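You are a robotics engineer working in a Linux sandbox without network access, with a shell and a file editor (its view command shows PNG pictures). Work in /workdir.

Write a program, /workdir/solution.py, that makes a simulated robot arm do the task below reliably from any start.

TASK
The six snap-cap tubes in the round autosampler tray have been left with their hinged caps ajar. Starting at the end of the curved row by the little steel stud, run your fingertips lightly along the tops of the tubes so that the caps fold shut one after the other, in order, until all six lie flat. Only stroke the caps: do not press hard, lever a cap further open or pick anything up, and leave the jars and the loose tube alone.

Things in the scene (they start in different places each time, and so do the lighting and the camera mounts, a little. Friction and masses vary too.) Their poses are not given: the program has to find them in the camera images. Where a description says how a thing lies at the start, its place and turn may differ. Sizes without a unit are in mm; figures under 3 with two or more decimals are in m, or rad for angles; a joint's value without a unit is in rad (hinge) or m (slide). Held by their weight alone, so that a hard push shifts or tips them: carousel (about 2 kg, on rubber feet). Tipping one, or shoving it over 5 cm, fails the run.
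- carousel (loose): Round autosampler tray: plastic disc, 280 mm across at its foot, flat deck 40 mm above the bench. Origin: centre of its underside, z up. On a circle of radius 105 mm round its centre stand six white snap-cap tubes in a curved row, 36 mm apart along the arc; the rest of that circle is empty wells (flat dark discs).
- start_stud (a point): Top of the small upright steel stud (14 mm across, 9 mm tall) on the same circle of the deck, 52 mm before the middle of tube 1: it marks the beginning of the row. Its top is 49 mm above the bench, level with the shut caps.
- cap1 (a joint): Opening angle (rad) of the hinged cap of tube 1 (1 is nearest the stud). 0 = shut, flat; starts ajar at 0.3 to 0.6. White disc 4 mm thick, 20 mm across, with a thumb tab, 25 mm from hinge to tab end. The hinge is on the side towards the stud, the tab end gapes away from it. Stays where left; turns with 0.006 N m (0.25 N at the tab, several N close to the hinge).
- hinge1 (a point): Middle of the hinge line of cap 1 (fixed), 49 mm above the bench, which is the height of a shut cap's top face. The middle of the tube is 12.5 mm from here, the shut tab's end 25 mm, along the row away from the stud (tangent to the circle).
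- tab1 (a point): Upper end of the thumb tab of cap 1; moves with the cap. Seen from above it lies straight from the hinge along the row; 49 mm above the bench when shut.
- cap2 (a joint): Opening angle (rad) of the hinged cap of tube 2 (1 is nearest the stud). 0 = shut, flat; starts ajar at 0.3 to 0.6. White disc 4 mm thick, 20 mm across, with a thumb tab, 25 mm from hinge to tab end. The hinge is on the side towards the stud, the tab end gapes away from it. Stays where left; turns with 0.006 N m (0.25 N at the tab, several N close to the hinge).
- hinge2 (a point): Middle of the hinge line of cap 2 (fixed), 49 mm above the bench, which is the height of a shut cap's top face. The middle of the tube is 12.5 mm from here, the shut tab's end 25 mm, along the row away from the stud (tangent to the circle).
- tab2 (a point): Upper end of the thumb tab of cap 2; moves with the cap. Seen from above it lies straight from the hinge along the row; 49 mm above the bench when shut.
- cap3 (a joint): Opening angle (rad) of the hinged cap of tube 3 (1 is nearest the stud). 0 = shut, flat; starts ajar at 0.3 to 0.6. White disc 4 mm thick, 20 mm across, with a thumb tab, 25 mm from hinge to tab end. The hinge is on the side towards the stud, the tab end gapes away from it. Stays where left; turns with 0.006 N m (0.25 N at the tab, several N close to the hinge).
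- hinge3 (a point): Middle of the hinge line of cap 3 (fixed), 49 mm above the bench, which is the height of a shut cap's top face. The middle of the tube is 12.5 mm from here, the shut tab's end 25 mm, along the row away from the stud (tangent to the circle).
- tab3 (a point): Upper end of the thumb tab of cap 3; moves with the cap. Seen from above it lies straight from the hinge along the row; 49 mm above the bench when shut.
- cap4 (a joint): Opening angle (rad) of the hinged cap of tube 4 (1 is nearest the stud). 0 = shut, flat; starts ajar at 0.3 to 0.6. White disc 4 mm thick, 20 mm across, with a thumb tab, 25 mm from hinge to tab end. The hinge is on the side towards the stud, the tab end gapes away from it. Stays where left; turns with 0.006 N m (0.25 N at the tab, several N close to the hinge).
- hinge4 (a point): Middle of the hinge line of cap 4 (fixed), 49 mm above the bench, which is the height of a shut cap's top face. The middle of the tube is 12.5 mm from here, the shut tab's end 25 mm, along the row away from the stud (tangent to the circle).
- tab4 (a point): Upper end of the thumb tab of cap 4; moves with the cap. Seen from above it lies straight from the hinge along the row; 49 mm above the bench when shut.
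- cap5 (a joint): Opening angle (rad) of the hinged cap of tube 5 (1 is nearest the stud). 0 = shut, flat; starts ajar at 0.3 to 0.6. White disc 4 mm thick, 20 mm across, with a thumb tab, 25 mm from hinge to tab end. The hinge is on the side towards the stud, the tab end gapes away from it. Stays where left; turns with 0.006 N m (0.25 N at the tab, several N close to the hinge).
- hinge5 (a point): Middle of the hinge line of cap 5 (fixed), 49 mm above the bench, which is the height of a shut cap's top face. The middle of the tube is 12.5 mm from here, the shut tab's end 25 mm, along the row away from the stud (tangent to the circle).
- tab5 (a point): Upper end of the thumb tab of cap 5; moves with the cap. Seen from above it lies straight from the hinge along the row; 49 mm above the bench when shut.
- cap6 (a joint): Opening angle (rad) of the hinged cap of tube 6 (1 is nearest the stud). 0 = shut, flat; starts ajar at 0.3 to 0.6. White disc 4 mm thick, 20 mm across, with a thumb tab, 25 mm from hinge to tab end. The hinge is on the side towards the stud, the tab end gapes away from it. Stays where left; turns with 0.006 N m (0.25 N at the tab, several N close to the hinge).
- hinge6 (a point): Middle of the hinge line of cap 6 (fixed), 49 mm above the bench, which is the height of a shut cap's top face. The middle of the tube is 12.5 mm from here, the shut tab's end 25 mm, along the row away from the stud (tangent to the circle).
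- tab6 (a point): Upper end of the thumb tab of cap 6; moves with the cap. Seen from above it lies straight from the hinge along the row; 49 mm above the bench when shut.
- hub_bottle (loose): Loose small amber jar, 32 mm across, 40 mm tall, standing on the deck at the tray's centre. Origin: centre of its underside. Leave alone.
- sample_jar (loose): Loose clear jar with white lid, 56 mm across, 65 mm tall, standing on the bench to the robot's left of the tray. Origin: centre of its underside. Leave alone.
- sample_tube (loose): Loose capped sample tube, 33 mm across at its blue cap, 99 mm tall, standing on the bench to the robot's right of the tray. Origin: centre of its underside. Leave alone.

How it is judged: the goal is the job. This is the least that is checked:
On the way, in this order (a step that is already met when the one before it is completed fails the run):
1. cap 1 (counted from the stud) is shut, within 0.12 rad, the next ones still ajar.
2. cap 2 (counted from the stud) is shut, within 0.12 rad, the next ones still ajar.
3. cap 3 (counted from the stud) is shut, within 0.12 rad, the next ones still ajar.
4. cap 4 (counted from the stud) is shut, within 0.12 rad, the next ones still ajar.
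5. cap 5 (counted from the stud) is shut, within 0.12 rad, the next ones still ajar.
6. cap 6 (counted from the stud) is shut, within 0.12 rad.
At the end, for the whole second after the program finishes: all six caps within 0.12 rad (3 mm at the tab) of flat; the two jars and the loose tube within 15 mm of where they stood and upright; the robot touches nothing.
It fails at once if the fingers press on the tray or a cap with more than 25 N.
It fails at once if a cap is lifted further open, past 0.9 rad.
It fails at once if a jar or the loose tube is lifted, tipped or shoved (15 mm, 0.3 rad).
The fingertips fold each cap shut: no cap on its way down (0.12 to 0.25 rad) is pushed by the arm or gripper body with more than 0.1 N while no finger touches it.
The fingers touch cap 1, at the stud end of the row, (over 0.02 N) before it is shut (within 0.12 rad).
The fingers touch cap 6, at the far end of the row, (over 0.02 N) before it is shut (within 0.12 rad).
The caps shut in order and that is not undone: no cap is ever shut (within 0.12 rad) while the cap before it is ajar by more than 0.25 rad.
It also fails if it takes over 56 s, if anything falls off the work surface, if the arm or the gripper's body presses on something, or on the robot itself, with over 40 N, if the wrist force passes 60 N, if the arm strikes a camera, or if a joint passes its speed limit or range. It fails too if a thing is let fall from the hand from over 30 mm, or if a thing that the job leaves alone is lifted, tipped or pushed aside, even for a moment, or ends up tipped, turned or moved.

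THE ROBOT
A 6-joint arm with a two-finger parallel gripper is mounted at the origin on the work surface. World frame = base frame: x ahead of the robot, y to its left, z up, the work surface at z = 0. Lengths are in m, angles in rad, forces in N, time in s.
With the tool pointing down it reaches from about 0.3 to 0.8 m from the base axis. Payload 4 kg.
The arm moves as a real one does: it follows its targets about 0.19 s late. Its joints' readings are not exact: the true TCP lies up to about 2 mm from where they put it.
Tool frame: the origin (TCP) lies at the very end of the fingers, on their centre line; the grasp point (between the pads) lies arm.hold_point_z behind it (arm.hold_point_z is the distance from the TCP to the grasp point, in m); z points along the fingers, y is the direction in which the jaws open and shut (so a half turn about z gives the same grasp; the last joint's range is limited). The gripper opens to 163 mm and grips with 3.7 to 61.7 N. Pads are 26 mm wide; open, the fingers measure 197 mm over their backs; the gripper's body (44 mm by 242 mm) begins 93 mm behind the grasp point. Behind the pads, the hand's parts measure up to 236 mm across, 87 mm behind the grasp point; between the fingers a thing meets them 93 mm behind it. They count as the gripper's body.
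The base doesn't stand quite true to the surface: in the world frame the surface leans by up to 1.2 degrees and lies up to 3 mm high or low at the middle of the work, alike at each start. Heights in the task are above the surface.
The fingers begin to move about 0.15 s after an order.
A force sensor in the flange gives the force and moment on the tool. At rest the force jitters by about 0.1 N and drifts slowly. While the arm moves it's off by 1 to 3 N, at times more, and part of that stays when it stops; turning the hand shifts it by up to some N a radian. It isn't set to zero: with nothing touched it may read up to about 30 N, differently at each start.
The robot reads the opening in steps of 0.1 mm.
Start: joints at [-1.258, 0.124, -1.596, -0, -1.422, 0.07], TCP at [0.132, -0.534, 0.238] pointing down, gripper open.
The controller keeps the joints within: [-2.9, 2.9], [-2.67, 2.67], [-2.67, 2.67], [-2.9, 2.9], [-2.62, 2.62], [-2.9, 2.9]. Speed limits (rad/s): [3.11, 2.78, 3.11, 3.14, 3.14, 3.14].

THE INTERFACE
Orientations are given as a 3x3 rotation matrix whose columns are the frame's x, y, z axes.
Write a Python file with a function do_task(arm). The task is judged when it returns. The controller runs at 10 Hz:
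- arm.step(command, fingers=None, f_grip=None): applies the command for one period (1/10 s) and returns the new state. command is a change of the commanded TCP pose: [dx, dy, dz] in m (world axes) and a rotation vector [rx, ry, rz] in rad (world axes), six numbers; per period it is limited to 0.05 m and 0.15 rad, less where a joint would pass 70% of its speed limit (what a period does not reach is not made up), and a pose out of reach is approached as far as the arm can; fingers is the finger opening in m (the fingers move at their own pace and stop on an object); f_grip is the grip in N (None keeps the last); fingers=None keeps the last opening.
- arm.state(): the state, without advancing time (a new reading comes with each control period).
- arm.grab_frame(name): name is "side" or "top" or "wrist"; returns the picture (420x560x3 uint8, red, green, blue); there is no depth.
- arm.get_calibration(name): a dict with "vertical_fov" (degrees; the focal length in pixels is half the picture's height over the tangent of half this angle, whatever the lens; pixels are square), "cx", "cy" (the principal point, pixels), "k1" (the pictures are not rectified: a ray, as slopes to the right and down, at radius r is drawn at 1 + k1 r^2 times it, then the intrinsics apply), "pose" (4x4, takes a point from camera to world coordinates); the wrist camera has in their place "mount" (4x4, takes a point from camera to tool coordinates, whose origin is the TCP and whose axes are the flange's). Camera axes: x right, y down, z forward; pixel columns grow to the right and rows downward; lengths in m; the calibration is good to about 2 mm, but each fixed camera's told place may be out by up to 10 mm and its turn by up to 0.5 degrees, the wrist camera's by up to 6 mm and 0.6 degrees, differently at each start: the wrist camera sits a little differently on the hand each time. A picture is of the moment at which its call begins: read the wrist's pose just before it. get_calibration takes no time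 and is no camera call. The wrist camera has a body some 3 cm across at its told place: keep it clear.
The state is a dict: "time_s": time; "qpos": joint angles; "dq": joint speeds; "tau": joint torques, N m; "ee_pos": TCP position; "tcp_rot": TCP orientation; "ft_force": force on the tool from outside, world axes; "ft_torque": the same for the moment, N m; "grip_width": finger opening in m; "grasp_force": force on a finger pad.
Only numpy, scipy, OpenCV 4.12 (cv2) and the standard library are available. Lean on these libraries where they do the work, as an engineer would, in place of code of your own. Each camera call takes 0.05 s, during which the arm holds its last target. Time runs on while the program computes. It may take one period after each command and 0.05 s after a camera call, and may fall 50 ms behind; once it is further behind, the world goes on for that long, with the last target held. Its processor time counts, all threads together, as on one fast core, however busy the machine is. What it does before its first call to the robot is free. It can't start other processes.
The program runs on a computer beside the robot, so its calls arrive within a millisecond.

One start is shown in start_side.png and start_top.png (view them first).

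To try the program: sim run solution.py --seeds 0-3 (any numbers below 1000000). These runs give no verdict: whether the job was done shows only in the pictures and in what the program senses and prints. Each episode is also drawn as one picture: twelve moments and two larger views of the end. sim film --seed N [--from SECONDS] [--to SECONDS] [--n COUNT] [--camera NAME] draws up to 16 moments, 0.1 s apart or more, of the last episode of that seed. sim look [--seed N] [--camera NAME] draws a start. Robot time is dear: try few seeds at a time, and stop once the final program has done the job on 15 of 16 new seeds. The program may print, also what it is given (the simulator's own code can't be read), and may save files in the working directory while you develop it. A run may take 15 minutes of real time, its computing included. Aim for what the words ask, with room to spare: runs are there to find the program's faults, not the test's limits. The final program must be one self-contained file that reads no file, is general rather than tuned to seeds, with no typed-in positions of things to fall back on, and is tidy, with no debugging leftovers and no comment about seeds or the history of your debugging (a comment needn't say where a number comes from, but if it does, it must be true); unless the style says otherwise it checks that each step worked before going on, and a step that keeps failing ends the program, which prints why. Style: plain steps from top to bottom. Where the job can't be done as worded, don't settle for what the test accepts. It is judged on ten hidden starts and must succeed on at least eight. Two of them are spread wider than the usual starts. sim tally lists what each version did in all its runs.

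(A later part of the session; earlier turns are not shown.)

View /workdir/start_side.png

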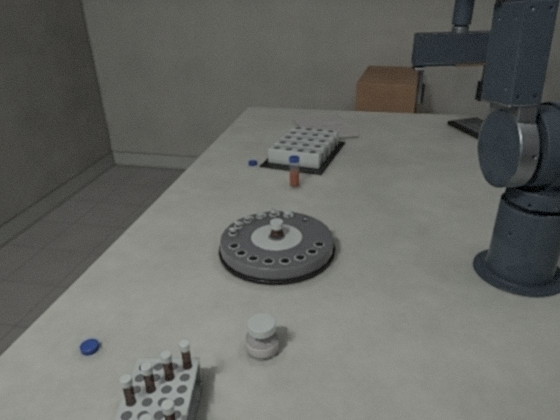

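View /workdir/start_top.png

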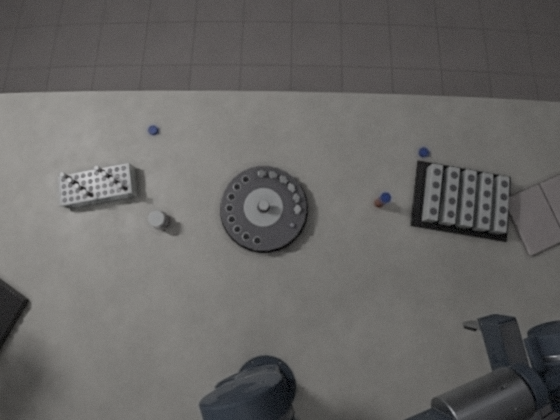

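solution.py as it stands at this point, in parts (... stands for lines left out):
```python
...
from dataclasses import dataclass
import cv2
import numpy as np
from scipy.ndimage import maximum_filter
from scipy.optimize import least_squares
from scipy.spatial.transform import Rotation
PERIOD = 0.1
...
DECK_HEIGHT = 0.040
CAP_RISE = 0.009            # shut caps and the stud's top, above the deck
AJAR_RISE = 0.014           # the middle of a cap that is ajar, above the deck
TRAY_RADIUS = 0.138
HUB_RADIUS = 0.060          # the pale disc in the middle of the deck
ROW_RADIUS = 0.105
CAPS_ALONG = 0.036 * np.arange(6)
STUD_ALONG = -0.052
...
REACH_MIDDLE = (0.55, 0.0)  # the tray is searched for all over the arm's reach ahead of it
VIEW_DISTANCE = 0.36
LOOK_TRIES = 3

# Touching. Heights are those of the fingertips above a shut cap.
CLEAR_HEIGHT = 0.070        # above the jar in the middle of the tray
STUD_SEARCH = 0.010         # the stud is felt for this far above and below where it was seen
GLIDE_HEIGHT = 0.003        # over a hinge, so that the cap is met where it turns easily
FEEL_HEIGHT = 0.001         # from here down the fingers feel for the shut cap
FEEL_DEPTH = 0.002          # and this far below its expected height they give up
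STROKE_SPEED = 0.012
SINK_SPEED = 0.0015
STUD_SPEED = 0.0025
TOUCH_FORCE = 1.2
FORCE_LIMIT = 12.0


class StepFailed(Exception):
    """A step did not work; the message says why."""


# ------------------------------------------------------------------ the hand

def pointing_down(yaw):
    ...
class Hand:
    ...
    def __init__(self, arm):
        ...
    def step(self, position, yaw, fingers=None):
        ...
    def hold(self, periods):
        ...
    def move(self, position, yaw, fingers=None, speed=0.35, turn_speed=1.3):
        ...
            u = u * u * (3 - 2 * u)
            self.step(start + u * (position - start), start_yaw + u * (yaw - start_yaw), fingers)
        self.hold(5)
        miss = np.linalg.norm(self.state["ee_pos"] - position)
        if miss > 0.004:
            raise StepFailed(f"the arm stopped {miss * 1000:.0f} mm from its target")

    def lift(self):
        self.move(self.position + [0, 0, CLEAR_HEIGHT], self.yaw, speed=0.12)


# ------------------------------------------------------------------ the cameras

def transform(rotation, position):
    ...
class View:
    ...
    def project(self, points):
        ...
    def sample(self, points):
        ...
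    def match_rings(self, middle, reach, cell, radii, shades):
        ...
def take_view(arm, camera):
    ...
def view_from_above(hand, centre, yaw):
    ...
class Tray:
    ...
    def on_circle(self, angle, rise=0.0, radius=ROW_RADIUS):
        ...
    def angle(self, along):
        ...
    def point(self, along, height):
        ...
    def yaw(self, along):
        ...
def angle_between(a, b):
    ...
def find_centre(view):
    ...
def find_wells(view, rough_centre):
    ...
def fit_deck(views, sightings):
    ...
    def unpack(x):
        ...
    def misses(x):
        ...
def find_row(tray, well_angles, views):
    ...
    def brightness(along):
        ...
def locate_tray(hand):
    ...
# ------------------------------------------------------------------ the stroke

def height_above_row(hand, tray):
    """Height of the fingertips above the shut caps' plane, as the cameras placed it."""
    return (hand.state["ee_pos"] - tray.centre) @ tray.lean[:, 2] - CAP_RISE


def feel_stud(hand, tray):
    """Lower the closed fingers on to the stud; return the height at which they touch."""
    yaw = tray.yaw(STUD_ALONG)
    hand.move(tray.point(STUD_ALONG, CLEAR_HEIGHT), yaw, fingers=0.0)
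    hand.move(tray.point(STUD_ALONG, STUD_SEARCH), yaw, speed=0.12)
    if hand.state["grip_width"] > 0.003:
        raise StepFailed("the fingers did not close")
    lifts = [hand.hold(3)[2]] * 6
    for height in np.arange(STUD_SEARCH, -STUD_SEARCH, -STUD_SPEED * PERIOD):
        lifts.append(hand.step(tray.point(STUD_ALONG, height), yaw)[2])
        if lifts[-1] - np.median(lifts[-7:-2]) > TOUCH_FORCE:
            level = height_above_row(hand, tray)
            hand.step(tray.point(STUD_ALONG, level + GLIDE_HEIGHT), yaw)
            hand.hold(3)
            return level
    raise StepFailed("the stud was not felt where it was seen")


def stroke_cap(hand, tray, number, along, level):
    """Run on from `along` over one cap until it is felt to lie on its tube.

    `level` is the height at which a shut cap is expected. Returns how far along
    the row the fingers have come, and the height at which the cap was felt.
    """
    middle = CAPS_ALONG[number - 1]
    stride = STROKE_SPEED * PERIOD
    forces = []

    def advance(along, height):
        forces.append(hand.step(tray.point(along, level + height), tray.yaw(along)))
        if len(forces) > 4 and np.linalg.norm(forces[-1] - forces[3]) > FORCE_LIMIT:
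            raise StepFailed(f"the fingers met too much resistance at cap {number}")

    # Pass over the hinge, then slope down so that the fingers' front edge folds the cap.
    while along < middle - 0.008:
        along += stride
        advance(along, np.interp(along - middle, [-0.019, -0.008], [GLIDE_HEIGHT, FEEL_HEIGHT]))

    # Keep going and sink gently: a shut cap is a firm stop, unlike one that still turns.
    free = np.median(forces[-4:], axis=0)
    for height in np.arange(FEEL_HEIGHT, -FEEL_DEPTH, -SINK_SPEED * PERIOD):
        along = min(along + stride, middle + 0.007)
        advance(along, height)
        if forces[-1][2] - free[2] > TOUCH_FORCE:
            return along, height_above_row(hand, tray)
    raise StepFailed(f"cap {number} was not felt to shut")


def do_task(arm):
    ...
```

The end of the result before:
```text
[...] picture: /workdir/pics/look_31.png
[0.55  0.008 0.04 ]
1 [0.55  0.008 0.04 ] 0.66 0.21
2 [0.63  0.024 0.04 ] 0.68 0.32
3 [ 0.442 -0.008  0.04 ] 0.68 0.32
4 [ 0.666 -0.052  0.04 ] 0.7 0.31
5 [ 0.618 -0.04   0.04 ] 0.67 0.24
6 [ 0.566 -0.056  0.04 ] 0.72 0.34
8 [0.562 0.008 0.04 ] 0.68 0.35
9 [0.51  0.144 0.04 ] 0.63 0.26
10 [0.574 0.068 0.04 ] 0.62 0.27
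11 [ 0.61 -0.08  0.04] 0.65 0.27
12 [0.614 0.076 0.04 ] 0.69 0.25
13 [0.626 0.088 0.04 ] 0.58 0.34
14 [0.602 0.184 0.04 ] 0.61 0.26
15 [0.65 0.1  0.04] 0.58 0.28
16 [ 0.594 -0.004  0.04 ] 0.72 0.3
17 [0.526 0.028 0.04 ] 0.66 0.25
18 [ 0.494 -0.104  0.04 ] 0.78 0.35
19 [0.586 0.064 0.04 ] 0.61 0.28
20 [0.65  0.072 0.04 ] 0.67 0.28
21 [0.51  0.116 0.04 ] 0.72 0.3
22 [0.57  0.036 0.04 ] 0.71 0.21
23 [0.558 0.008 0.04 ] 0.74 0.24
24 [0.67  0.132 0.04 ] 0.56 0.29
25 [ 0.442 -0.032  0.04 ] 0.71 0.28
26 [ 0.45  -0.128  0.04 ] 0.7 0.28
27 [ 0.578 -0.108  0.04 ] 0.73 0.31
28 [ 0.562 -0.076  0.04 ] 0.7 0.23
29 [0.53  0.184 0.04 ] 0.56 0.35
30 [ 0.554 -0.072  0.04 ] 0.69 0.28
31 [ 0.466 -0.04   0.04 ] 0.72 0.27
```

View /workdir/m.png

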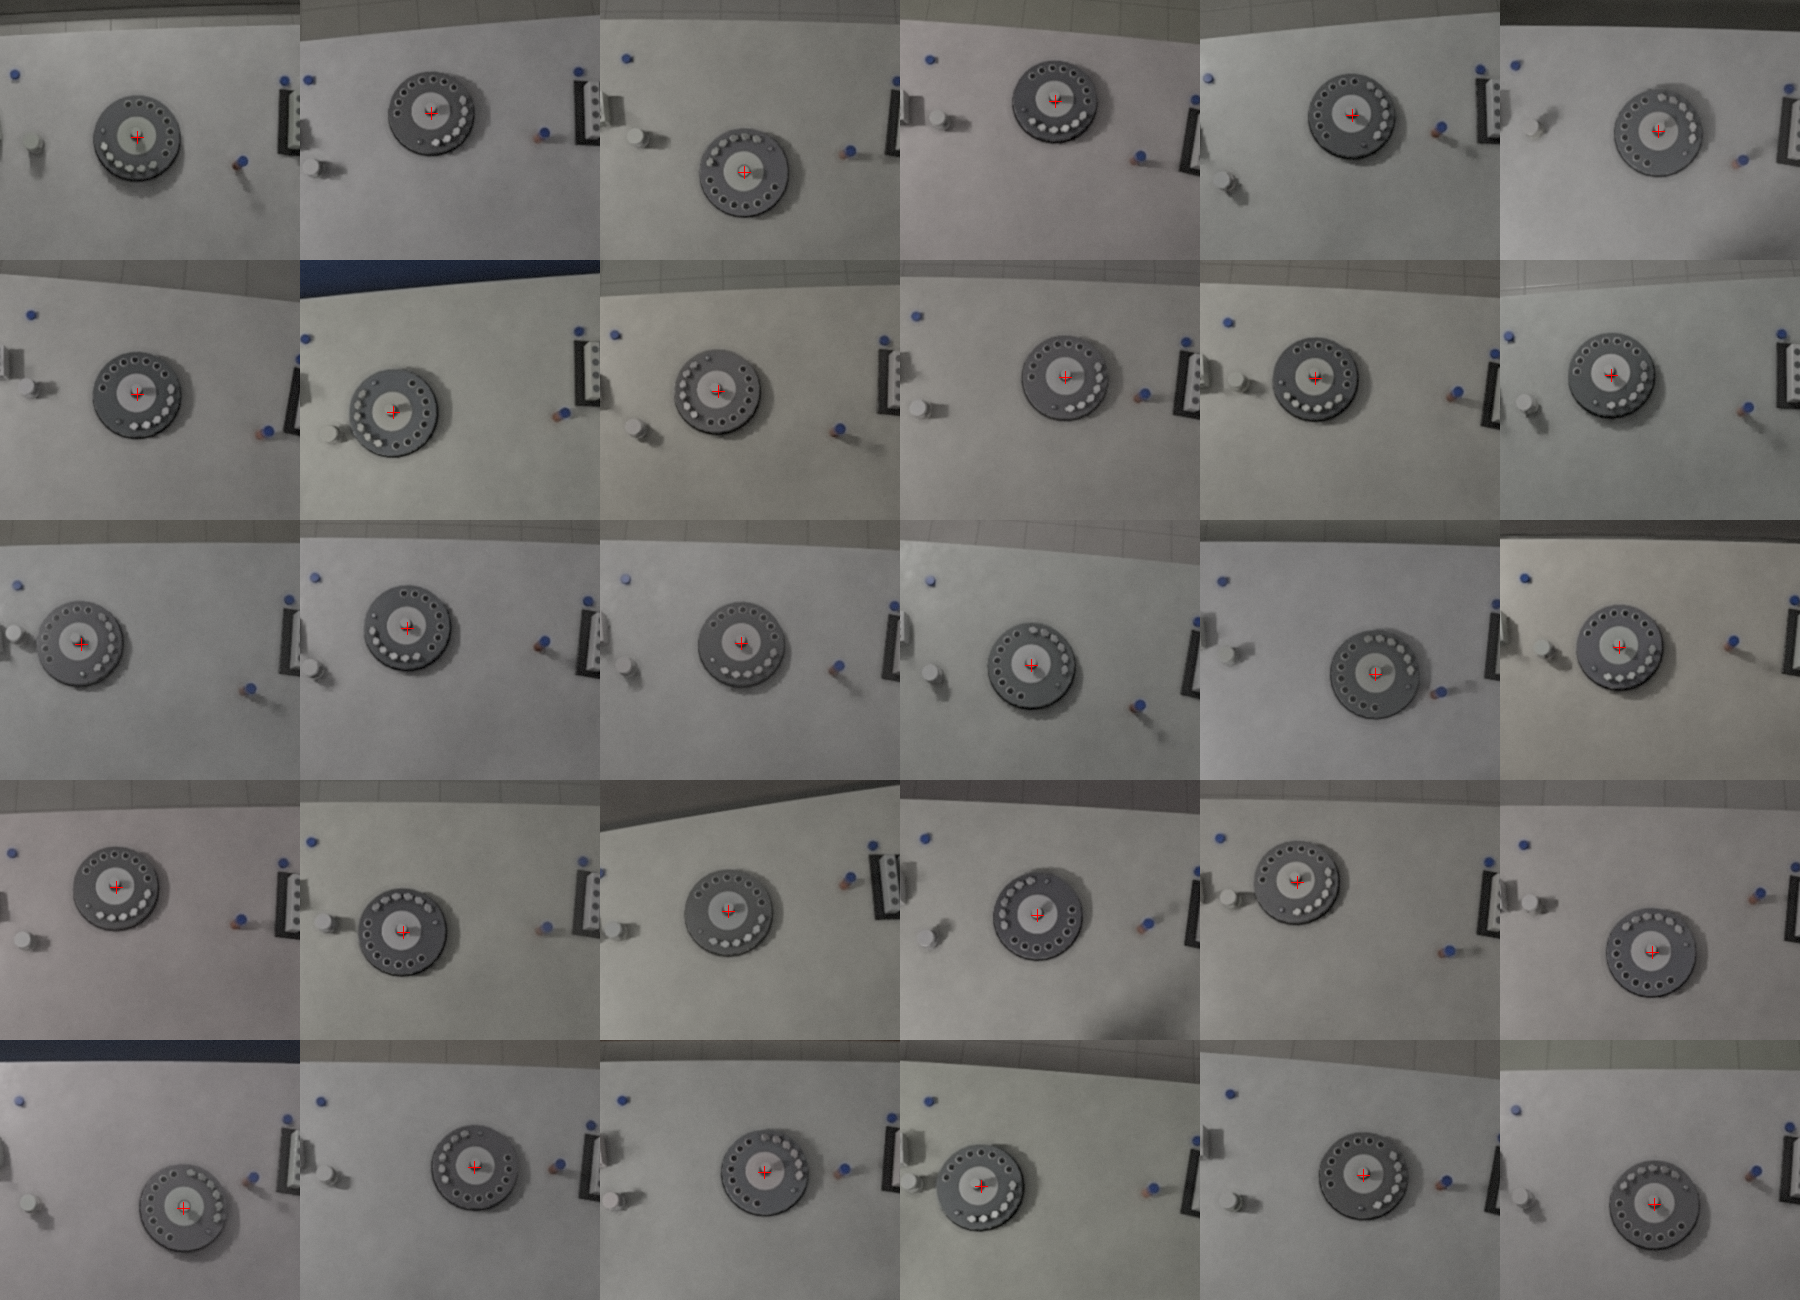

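```bash
cd /workdir; python3 - <<'E'
s=open('solution.py').read()
s=s.replace('''    hand.move(tray.point(STUD_ALONG, CLEAR_HEIGHT), yaw, fingers=0.0)
    hand.move(tray.point(STUD_ALONG, STUD_SEARCH), yaw, speed=0.12)
    if hand.state["grip_width"] > 0.003:
        raise StepFailed("the fingers did not close")
''','''    hand.move(tray.point(STUD_ALONG, CLEAR_HEIGHT), yaw, fingers=0.0)
    hand.wait_for_closed_fingers()
    hand.move(tray.point(STUD_ALONG, STUD_SEARCH), yaw, speed=0.12)
''')
s=s.replace('''    def lift(self):''','''    def wait_for_closed_fingers(self):
        for _ in range(40):
            if self.state["grip_width"] < 0.002:
                return
            self.hold(1)
        raise StepFailed("the fingers did not close")

    def lift(self):''')
open('solution.py','w').write(s)
E
cat > tail.py <<'E'

import pickle
_do=do_task; _step=Hand.step; _loc=locate_tray; _tv=take_view
G={'log':[],'views':[]}
def _s(self,p,y,fingers=None):
    G['hand']=self; r=_step(self,p,y,fingers); G['log'].append((self.state,p.copy(),y)); return r
Hand.step=_s
def take_view(a,c):
    v=_tv(a,c); G['views'].append((v.grey.astype(np.uint8),v.lens,v.pose)); return v
def locate_tray(h):
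    t=G['tray']=_loc(h); print(t.centre,t.lean[:,2],t.first_angle,t.direction,h.state['time_s']); return t
def do_task(arm):
    _do(arm); print('done at',arm.state()['time_s'])
    h=G.pop('hand'); t=G.get('tray'); G['n']=len(G['log'])
    if t:
        G['tray']=(t.centre,t.lean,t.first_angle,t.direction)
        take_view(arm,'wrist')
        h.move(t.point(0.06,0.05),t.yaw(0.06),speed=.15); take_view(arm,'wrist')
    G.pop('hand',0)
    pickle.dump(G,open('d/r_%.4f.pkl'%arm.get_calibration('top')['k1'],'wb'))
E
cat > plot.py <<'E'
import pickle,sys,numpy as np,cv2
rows=[]
for f in sys.argv[1:]:
    G=pickle.load(open(f,'rb')); c,L,a0,d=G['tray']; lg=G['log'][:G['n']]
    T=np.array([s['time_s'] for s,_,_ in lg]); P=(np.array([s['ee_pos'] for s,_,_ in lg])-c)@L; C=(np.array([p for _,p,_ in lg])-c)@L
    F=np.array([s['ft_force'] for s,_,_ in lg]); m=P[:,2]<0.0205; F=F-F[m][3]
    im=np.full((420,1500,3),255,np.uint8); x=(T[m]-T[m][0])*55
    for k in range(-4,12): cv2.line(im,(0,300-25*k),(1500,300-25*k),(0,0,0) if k==0 else (220,)*3)
    for y,col in ((P[m,2]*1e3-9,(255,0,0)),(C[m,2]*1e3-9,(255,180,100)),(F[m,2],(0,0,255)),(np.hypot(F[m,0],F[m,1]),(0,160,0))):
        cv2.polylines(im,[np.c_[x,300-25*y].astype(np.int32)],False,col,1,cv2.LINE_AA)
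    rows.append(im); print(f,'q6',min(s['qpos'][5] for s,_,_ in lg),max(s['qpos'][5] for s,_,_ in lg))
cv2.imwrite('m.png',np.vstack(rows))
E
cat solution.py tail.py > dev.py; sim run dev.py --seeds 1,3; python3 plot.py d/r_*.pkl
```

View /workdir/m.png

```text
seed 1: ran (42.45 s)
  peaks (forces smoothed over 0.04 s; joint_speed as a share of its limit): {'wrist_N': 7.11, 'joint_speed': 0.4}
  printed:
    [ 0.56555189 -0.00168419  0.04260614] [-0.0046118  -0.00845919  0.99995359] 1.8631389765039468 1 8.1
    Cap 1 is shut (+0.5 mm from the expected height).
    Cap 2 is shut (+0.2 mm from the expected height).
    Cap 3 is shut (+0.2 mm from the expected height).
    Cap 4 is shut (+0.2 mm from the expected height).
    Cap 5 is shut (+0.1 mm from the expected height).
    Cap 6 is shut (+0.0 mm from the expected height).
    done at 38.95
seed 3: ran (45.72 s, 0.07 s of it while the program computed)
  peaks (forces smoothed over 0.04 s; joint_speed as a share of its limit): {'wrist_N': 4.99, 'joint_speed': 0.37}
  printed:
    [ 0.4318418  -0.00214476  0.04325213] [-0.00565288 -0.00833284  0.9999493 ] 5.912302841130791 1 7.8
    Cap 1 is shut (+0.0 mm from the expected height).
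    Cap 2 is shut (-0.2 mm from the expected height).
    Cap 3 is shut (-0.1 mm from the expected height).
    Cap 4 is shut (+0.0 mm from the expected height).
    Cap 5 is shut (+0.1 mm from the expected height).
    Cap 6 is shut (+0.1 mm from the expected height).
    done at 42.2167
seed 1 drawn, picture: /workdir/pics/film_4_1.png
seed 3 drawn, picture: /workdir/pics/film_4_3.png
2 run
d/r_-0.0920.pkl q6 -1.4077757490406286 1.9362146374463203
```

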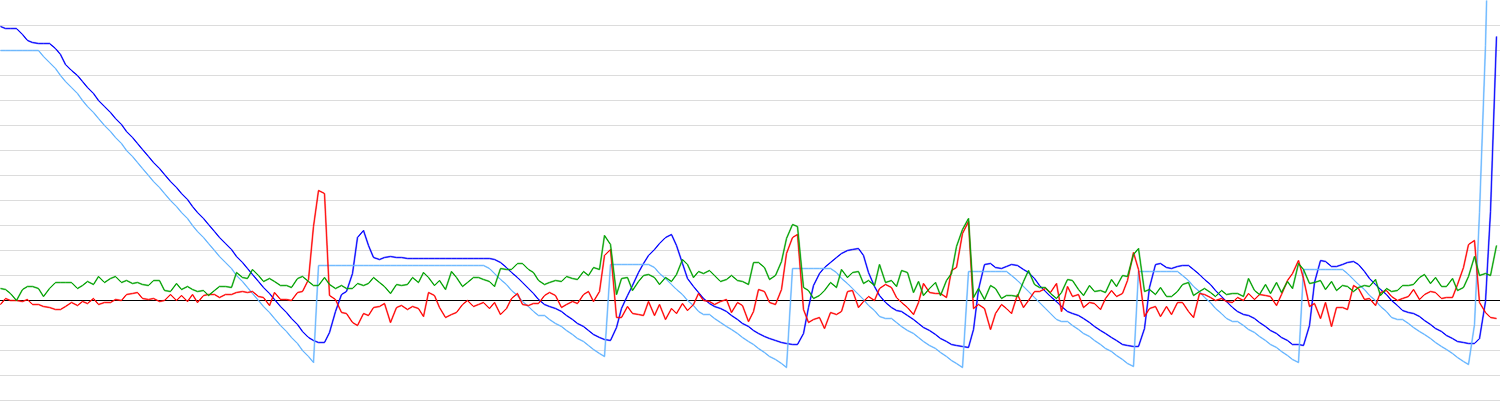

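View /workdir/pics/film_4_1.png

```bash
cd /workdir; sim film --seed 3 --from 19 --to 26.5 --n 16 --camera wrist; sim film --seed 1 --from 19 --to 37 --n 16 --camera wrist
```

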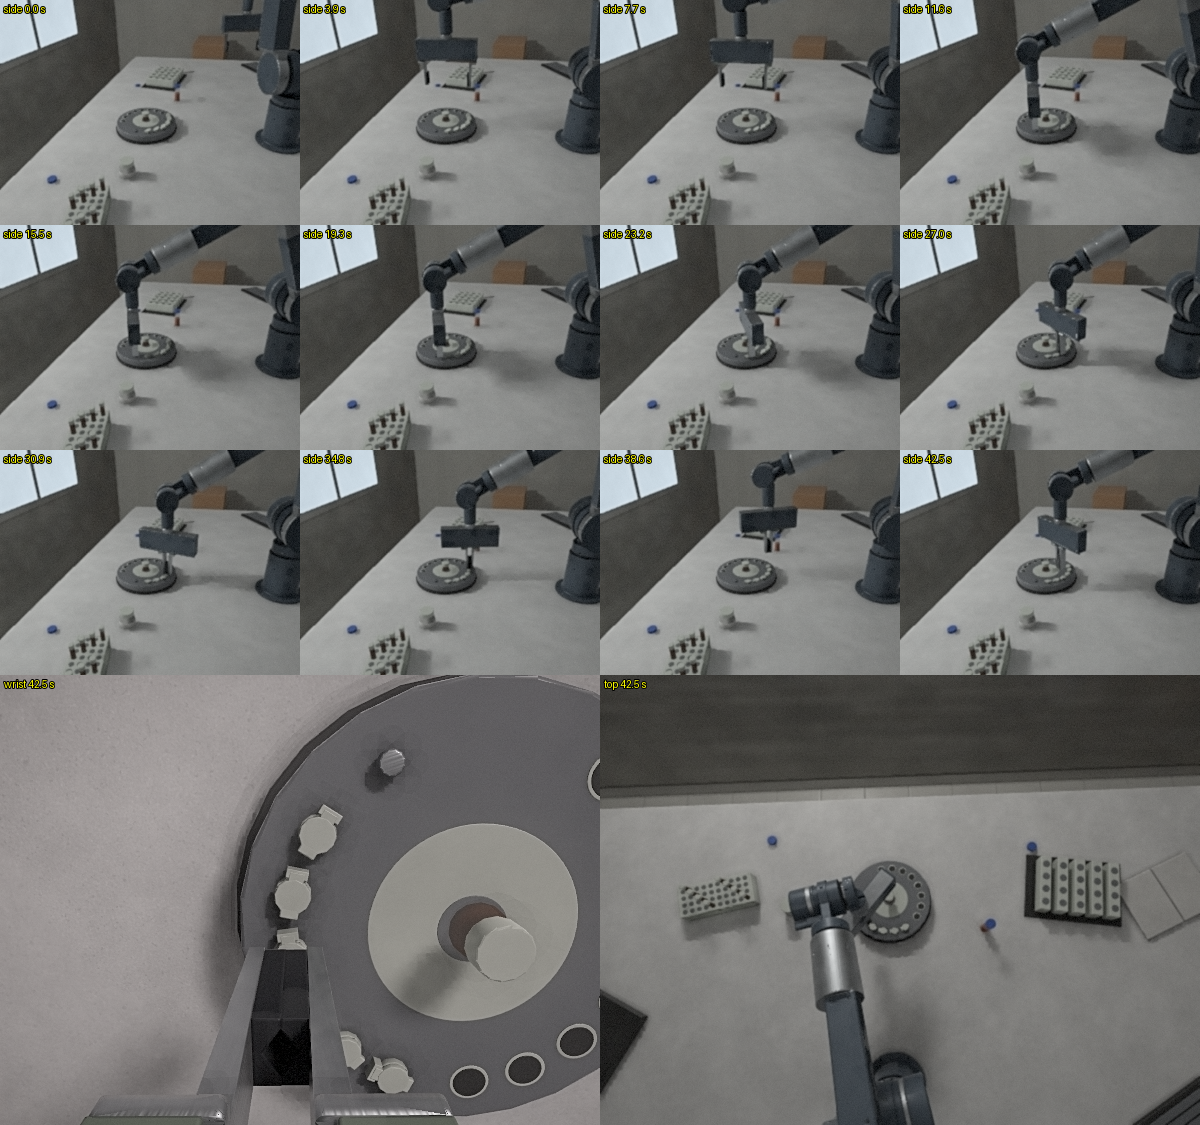

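```text
picture: /workdir/pics/part_0_3.png
picture: /workdir/pics/part_1_1.png
```

View /workdir/pics/part_0_3.png

View /workdir/pics/part_1_1.png

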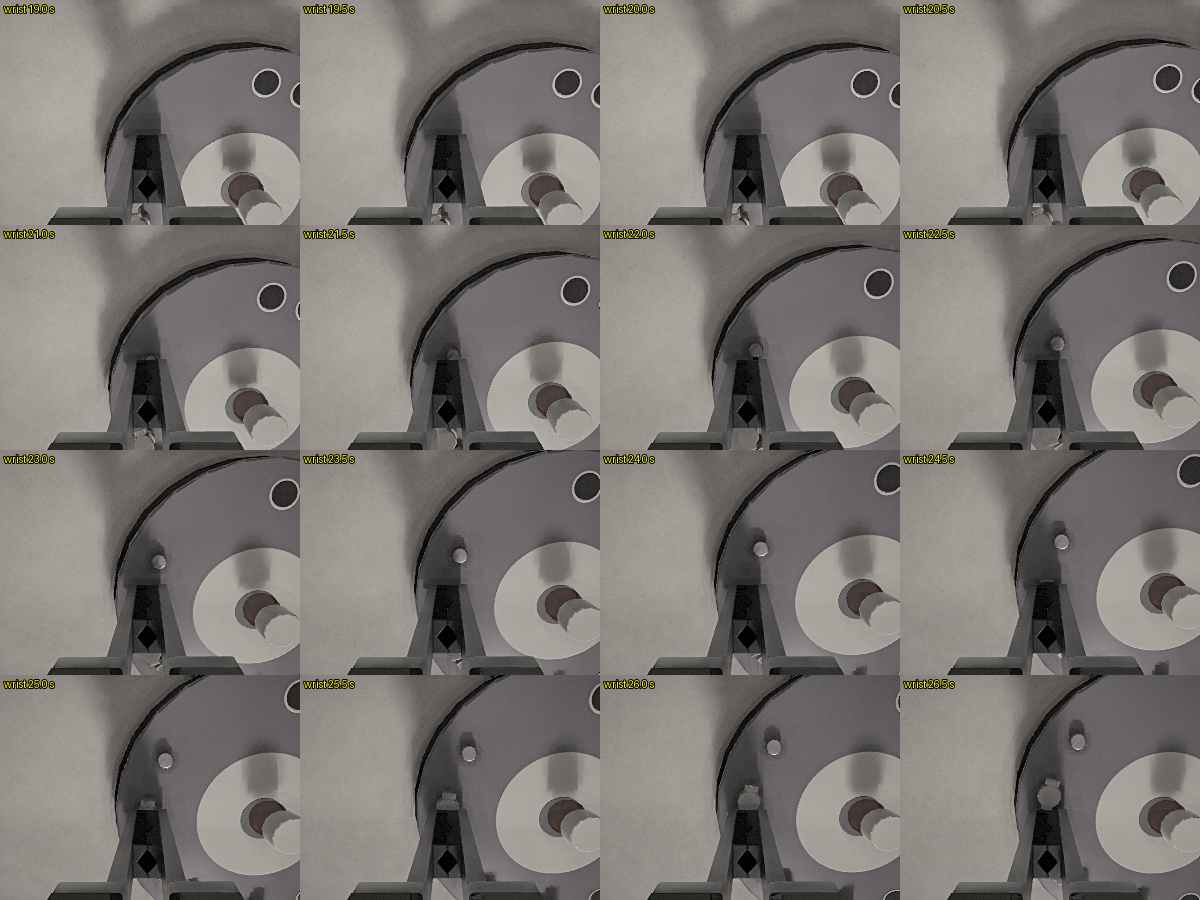

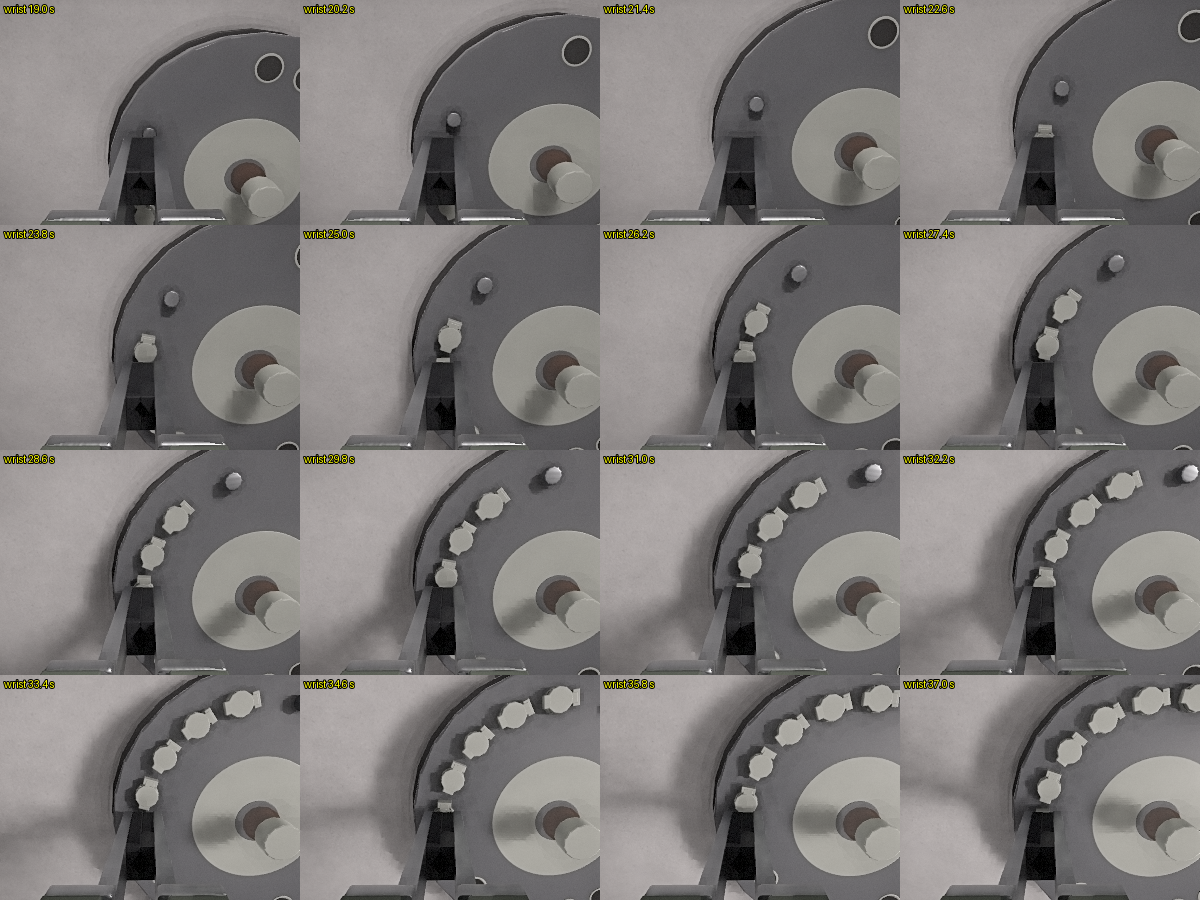

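```bash
cd /workdir; python3 - <<'E'
s=open('solution.py').read()
a=s.index('def feel_stud'); b=s.index('def stroke_cap')
s=s[:a]+'''def feel_stud(hand, tray):
    """Lower the closed fingers on to the stud; return the height at which two touches agree."""
    yaw = tray.yaw(STUD_ALONG)
    hand.move(tray.point(STUD_ALONG, CLEAR_HEIGHT), yaw, fingers=0.0)
    hand.wait_for_closed_fingers()
    hand.move(tray.point(STUD_ALONG, STUD_SEARCH), yaw, speed=0.12)

    start, previous = STUD_SEARCH, np.inf
    for _ in range(TOUCH_TRIES):
        forces = [hand.hold(2)[2]] * 6
        for height in np.arange(start, -STUD_SEARCH, -STUD_SPEED * PERIOD):
            forces.append(hand.step(tray.point(STUD_ALONG, height), yaw)[2])
            if forces[-1] - np.median(forces[-7:-2]) > TOUCH_FORCE:
                break
        else:
            raise StepFailed("the stud was not felt where it was seen")
        level = height_above_row(hand, tray)
        start = level + FEEL_HEIGHT
        hand.step(tray.point(STUD_ALONG, start), yaw)
        if abs(level - previous) < TOUCH_AGREEMENT:
            return level
        previous = level
        hand.hold(3)
    raise StepFailed("the touches on the stud did not agree")


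'''+s[b:]
s=s.replace('FEEL_DEPTH = 0.002','FEEL_DEPTH = 0.003')
s=s.replace('''TOUCH_FORCE = 1.2
''','''TOUCH_FORCE = 1.2
TOUCH_AGREEMENT = 0.0004
TOUCH_TRIES = 5
''')
s=s.replace('''        if forces[-1][2] - free[2] > TOUCH_FORCE:
            return along, height_above_row(hand, tray)
''','''        felt = height_above_row(hand, tray)
        if forces[-1][2] - free[2] > TOUCH_FORCE and felt < level + FEEL_HEIGHT:
            return along, felt
''')
open('solution.py','w').write(s)
s=open('tail.py').read()
a=s.index("        take_view(arm,'wrist')\n"); b=s.index("    G.pop('hand',0)")
s=s[:a]+'''        M=arm.get_calibration('wrist')['mount']; tgt=t.point(0.09,0)*0.8+0.2*t.centre
        u=t.point(0.09,0)-t.centre; u[2]=0; u/=np.linalg.norm(u)
        bear=np.arctan2(t.centre[1],t.centre[0])
        if u[0]<0: u=-u
        yaw=np.arctan2(u[1],u[0])
        # camera on the +u side of the hand looks back along -u
        R=Rotation.from_rotvec(0.55*np.cross([0,0,1],u)).as_matrix()@pointing_down(yaw)
        p=tgt-0.27*(R@M[:3,2])-R@M[:3,3]
        p0,R0,y0=h.position,h.rotation,h.yaw; pp,RR=p0,R0
        for k in np.linspace(0,1,30):
            k=k*k*(3-2*k); Rk=Rotation.from_rotvec(k*0.55*np.cross([0,0,1],u)).as_matrix()@pointing_down(y0+k*(yaw-y0))
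            pk=p0+k*(p-p0)+[0,0,0.16*k*(1-k)+0.035*k]
            arm.step(np.r_[pk-pp,Rotation.from_matrix(Rk@RR.T).as_rotvec()],fingers=0.16); pp,RR=pk,Rk
        for k in range(5): arm.step(np.zeros(6))
        take_view(arm,'wrist')
'''+s[b:]
s=s.replace("'d/r_%.4f.pkl'%arm.get_calibration('top')['k1']","'d/r_%.4f.pkl'%arm.get_calibration('top')['pose'][0,3]")
open('tail.py','w').write(s)
E
rm d/r_*; cat solution.py tail.py > dev.py; sim run dev.py --seeds 8,13,25; python3 plot.py d/r_*.pkl
cat > obl.py <<'E'
import pickle,sys,numpy as np,cv2,solution as S
out=[]
for f in sys.argv[1:]:
    G=pickle.load(open(f,'rb')); g,l,p=G['views'][-1]; t=S.Tray(*G['tray'])
    u=S.View(g,l,p).project(t.point(np.linspace(-.02,.2,9),0)); c=(u.min(0)+u.max(0))/2
    out.append(cv2.resize(cv2.getRectSubPix(g,(440,150),(float(c[0]),float(c[1]))),None,fx=3,fy=3,interpolation=cv2.INTER_CUBIC))
cv2.imwrite('o.png',np.vstack(out))
E
python3 obl.py d/r_*.pkl
```

View /workdir/m.png

View /workdir/o.png

```text
seed 8: ran (47.3 s)
  peaks (forces smoothed over 0.04 s; joint_speed as a share of its limit): {'wrist_N': 8.23, 'joint_speed': 0.38}
  printed:
    [0.5285531  0.12620973 0.04306845] [-0.00310517 -0.00823389  0.99996128] 0.9599310885968813 1 8.5
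    Cap 1 is shut (+0.3 mm from the expected height).
    Cap 2 is shut (-0.0 mm from the expected height).
    Cap 3 is shut (+0.1 mm from the expected height).
    Cap 4 is shut (+0.1 mm from the expected height).
    Cap 5 is shut (+0.1 mm from the expected height).
    Cap 6 is shut (+0.2 mm from the expected height).
    done at 42.45
seed 13: ran (47.8 s)
  peaks (forces smoothed over 0.04 s; joint_speed as a share of its limit): {'wrist_N': 9.96, 'joint_speed': 0.38}
  printed:
    [0.59930313 0.18380563 0.04413253] [-0.00288592 -0.00941743  0.99995149] 3.7786378305677233 1 8.9
    Cap 1 is shut (+0.9 mm from the expected height).
    Cap 2 is shut (-0.0 mm from the expected height).
    Cap 3 is shut (+0.1 mm from the expected height).
    Cap 4 is shut (-0.1 mm from the expected height).
    Cap 5 is shut (-0.1 mm from the expected height).
    Cap 6 is shut (-0.1 mm from the expected height).
    done at 42.95
seed 25: ran (44.93 s, 0.23 s of it while the program computed)
  peaks (forces smoothed over 0.04 s; joint_speed as a share of its limit): {'wrist_N': 9.35, 'joint_speed': 0.37}
  printed:
    [ 0.44541444 -0.14783193  0.04217869] [-0.00544146 -0.00696245  0.99996096] 4.372049776245795 1 7.45
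    Cap 1 is shut (+0.2 mm from the expected height).
    Cap 2 is shut (-0.1 mm from the expected height).
    Cap 3 is shut (-0.2 mm from the expected height).
    Cap 4 is shut (-0.0 mm from the expected height).
    Cap 5 is shut (-0.1 mm from the expected height).
    Cap 6 is shut (-0.1 mm from the expected height).
    done at 40.0833
seed 8 drawn, picture: /workdir/pics/film_7_8.png
seed 13 drawn, picture: /workdir/pics/film_7_13.png
seed 25 drawn, picture: /workdir/pics/film_7_25.png
3 run
d/r_0.2914.pkl q6 -1.6014908880387368 1.6157346151428775
d/r_0.3170.pkl q6 -1.444818315850816 1.6087806865753795
d/r_0.3193.pkl q6 -1.4733719640889356 1.6033282789751309
```

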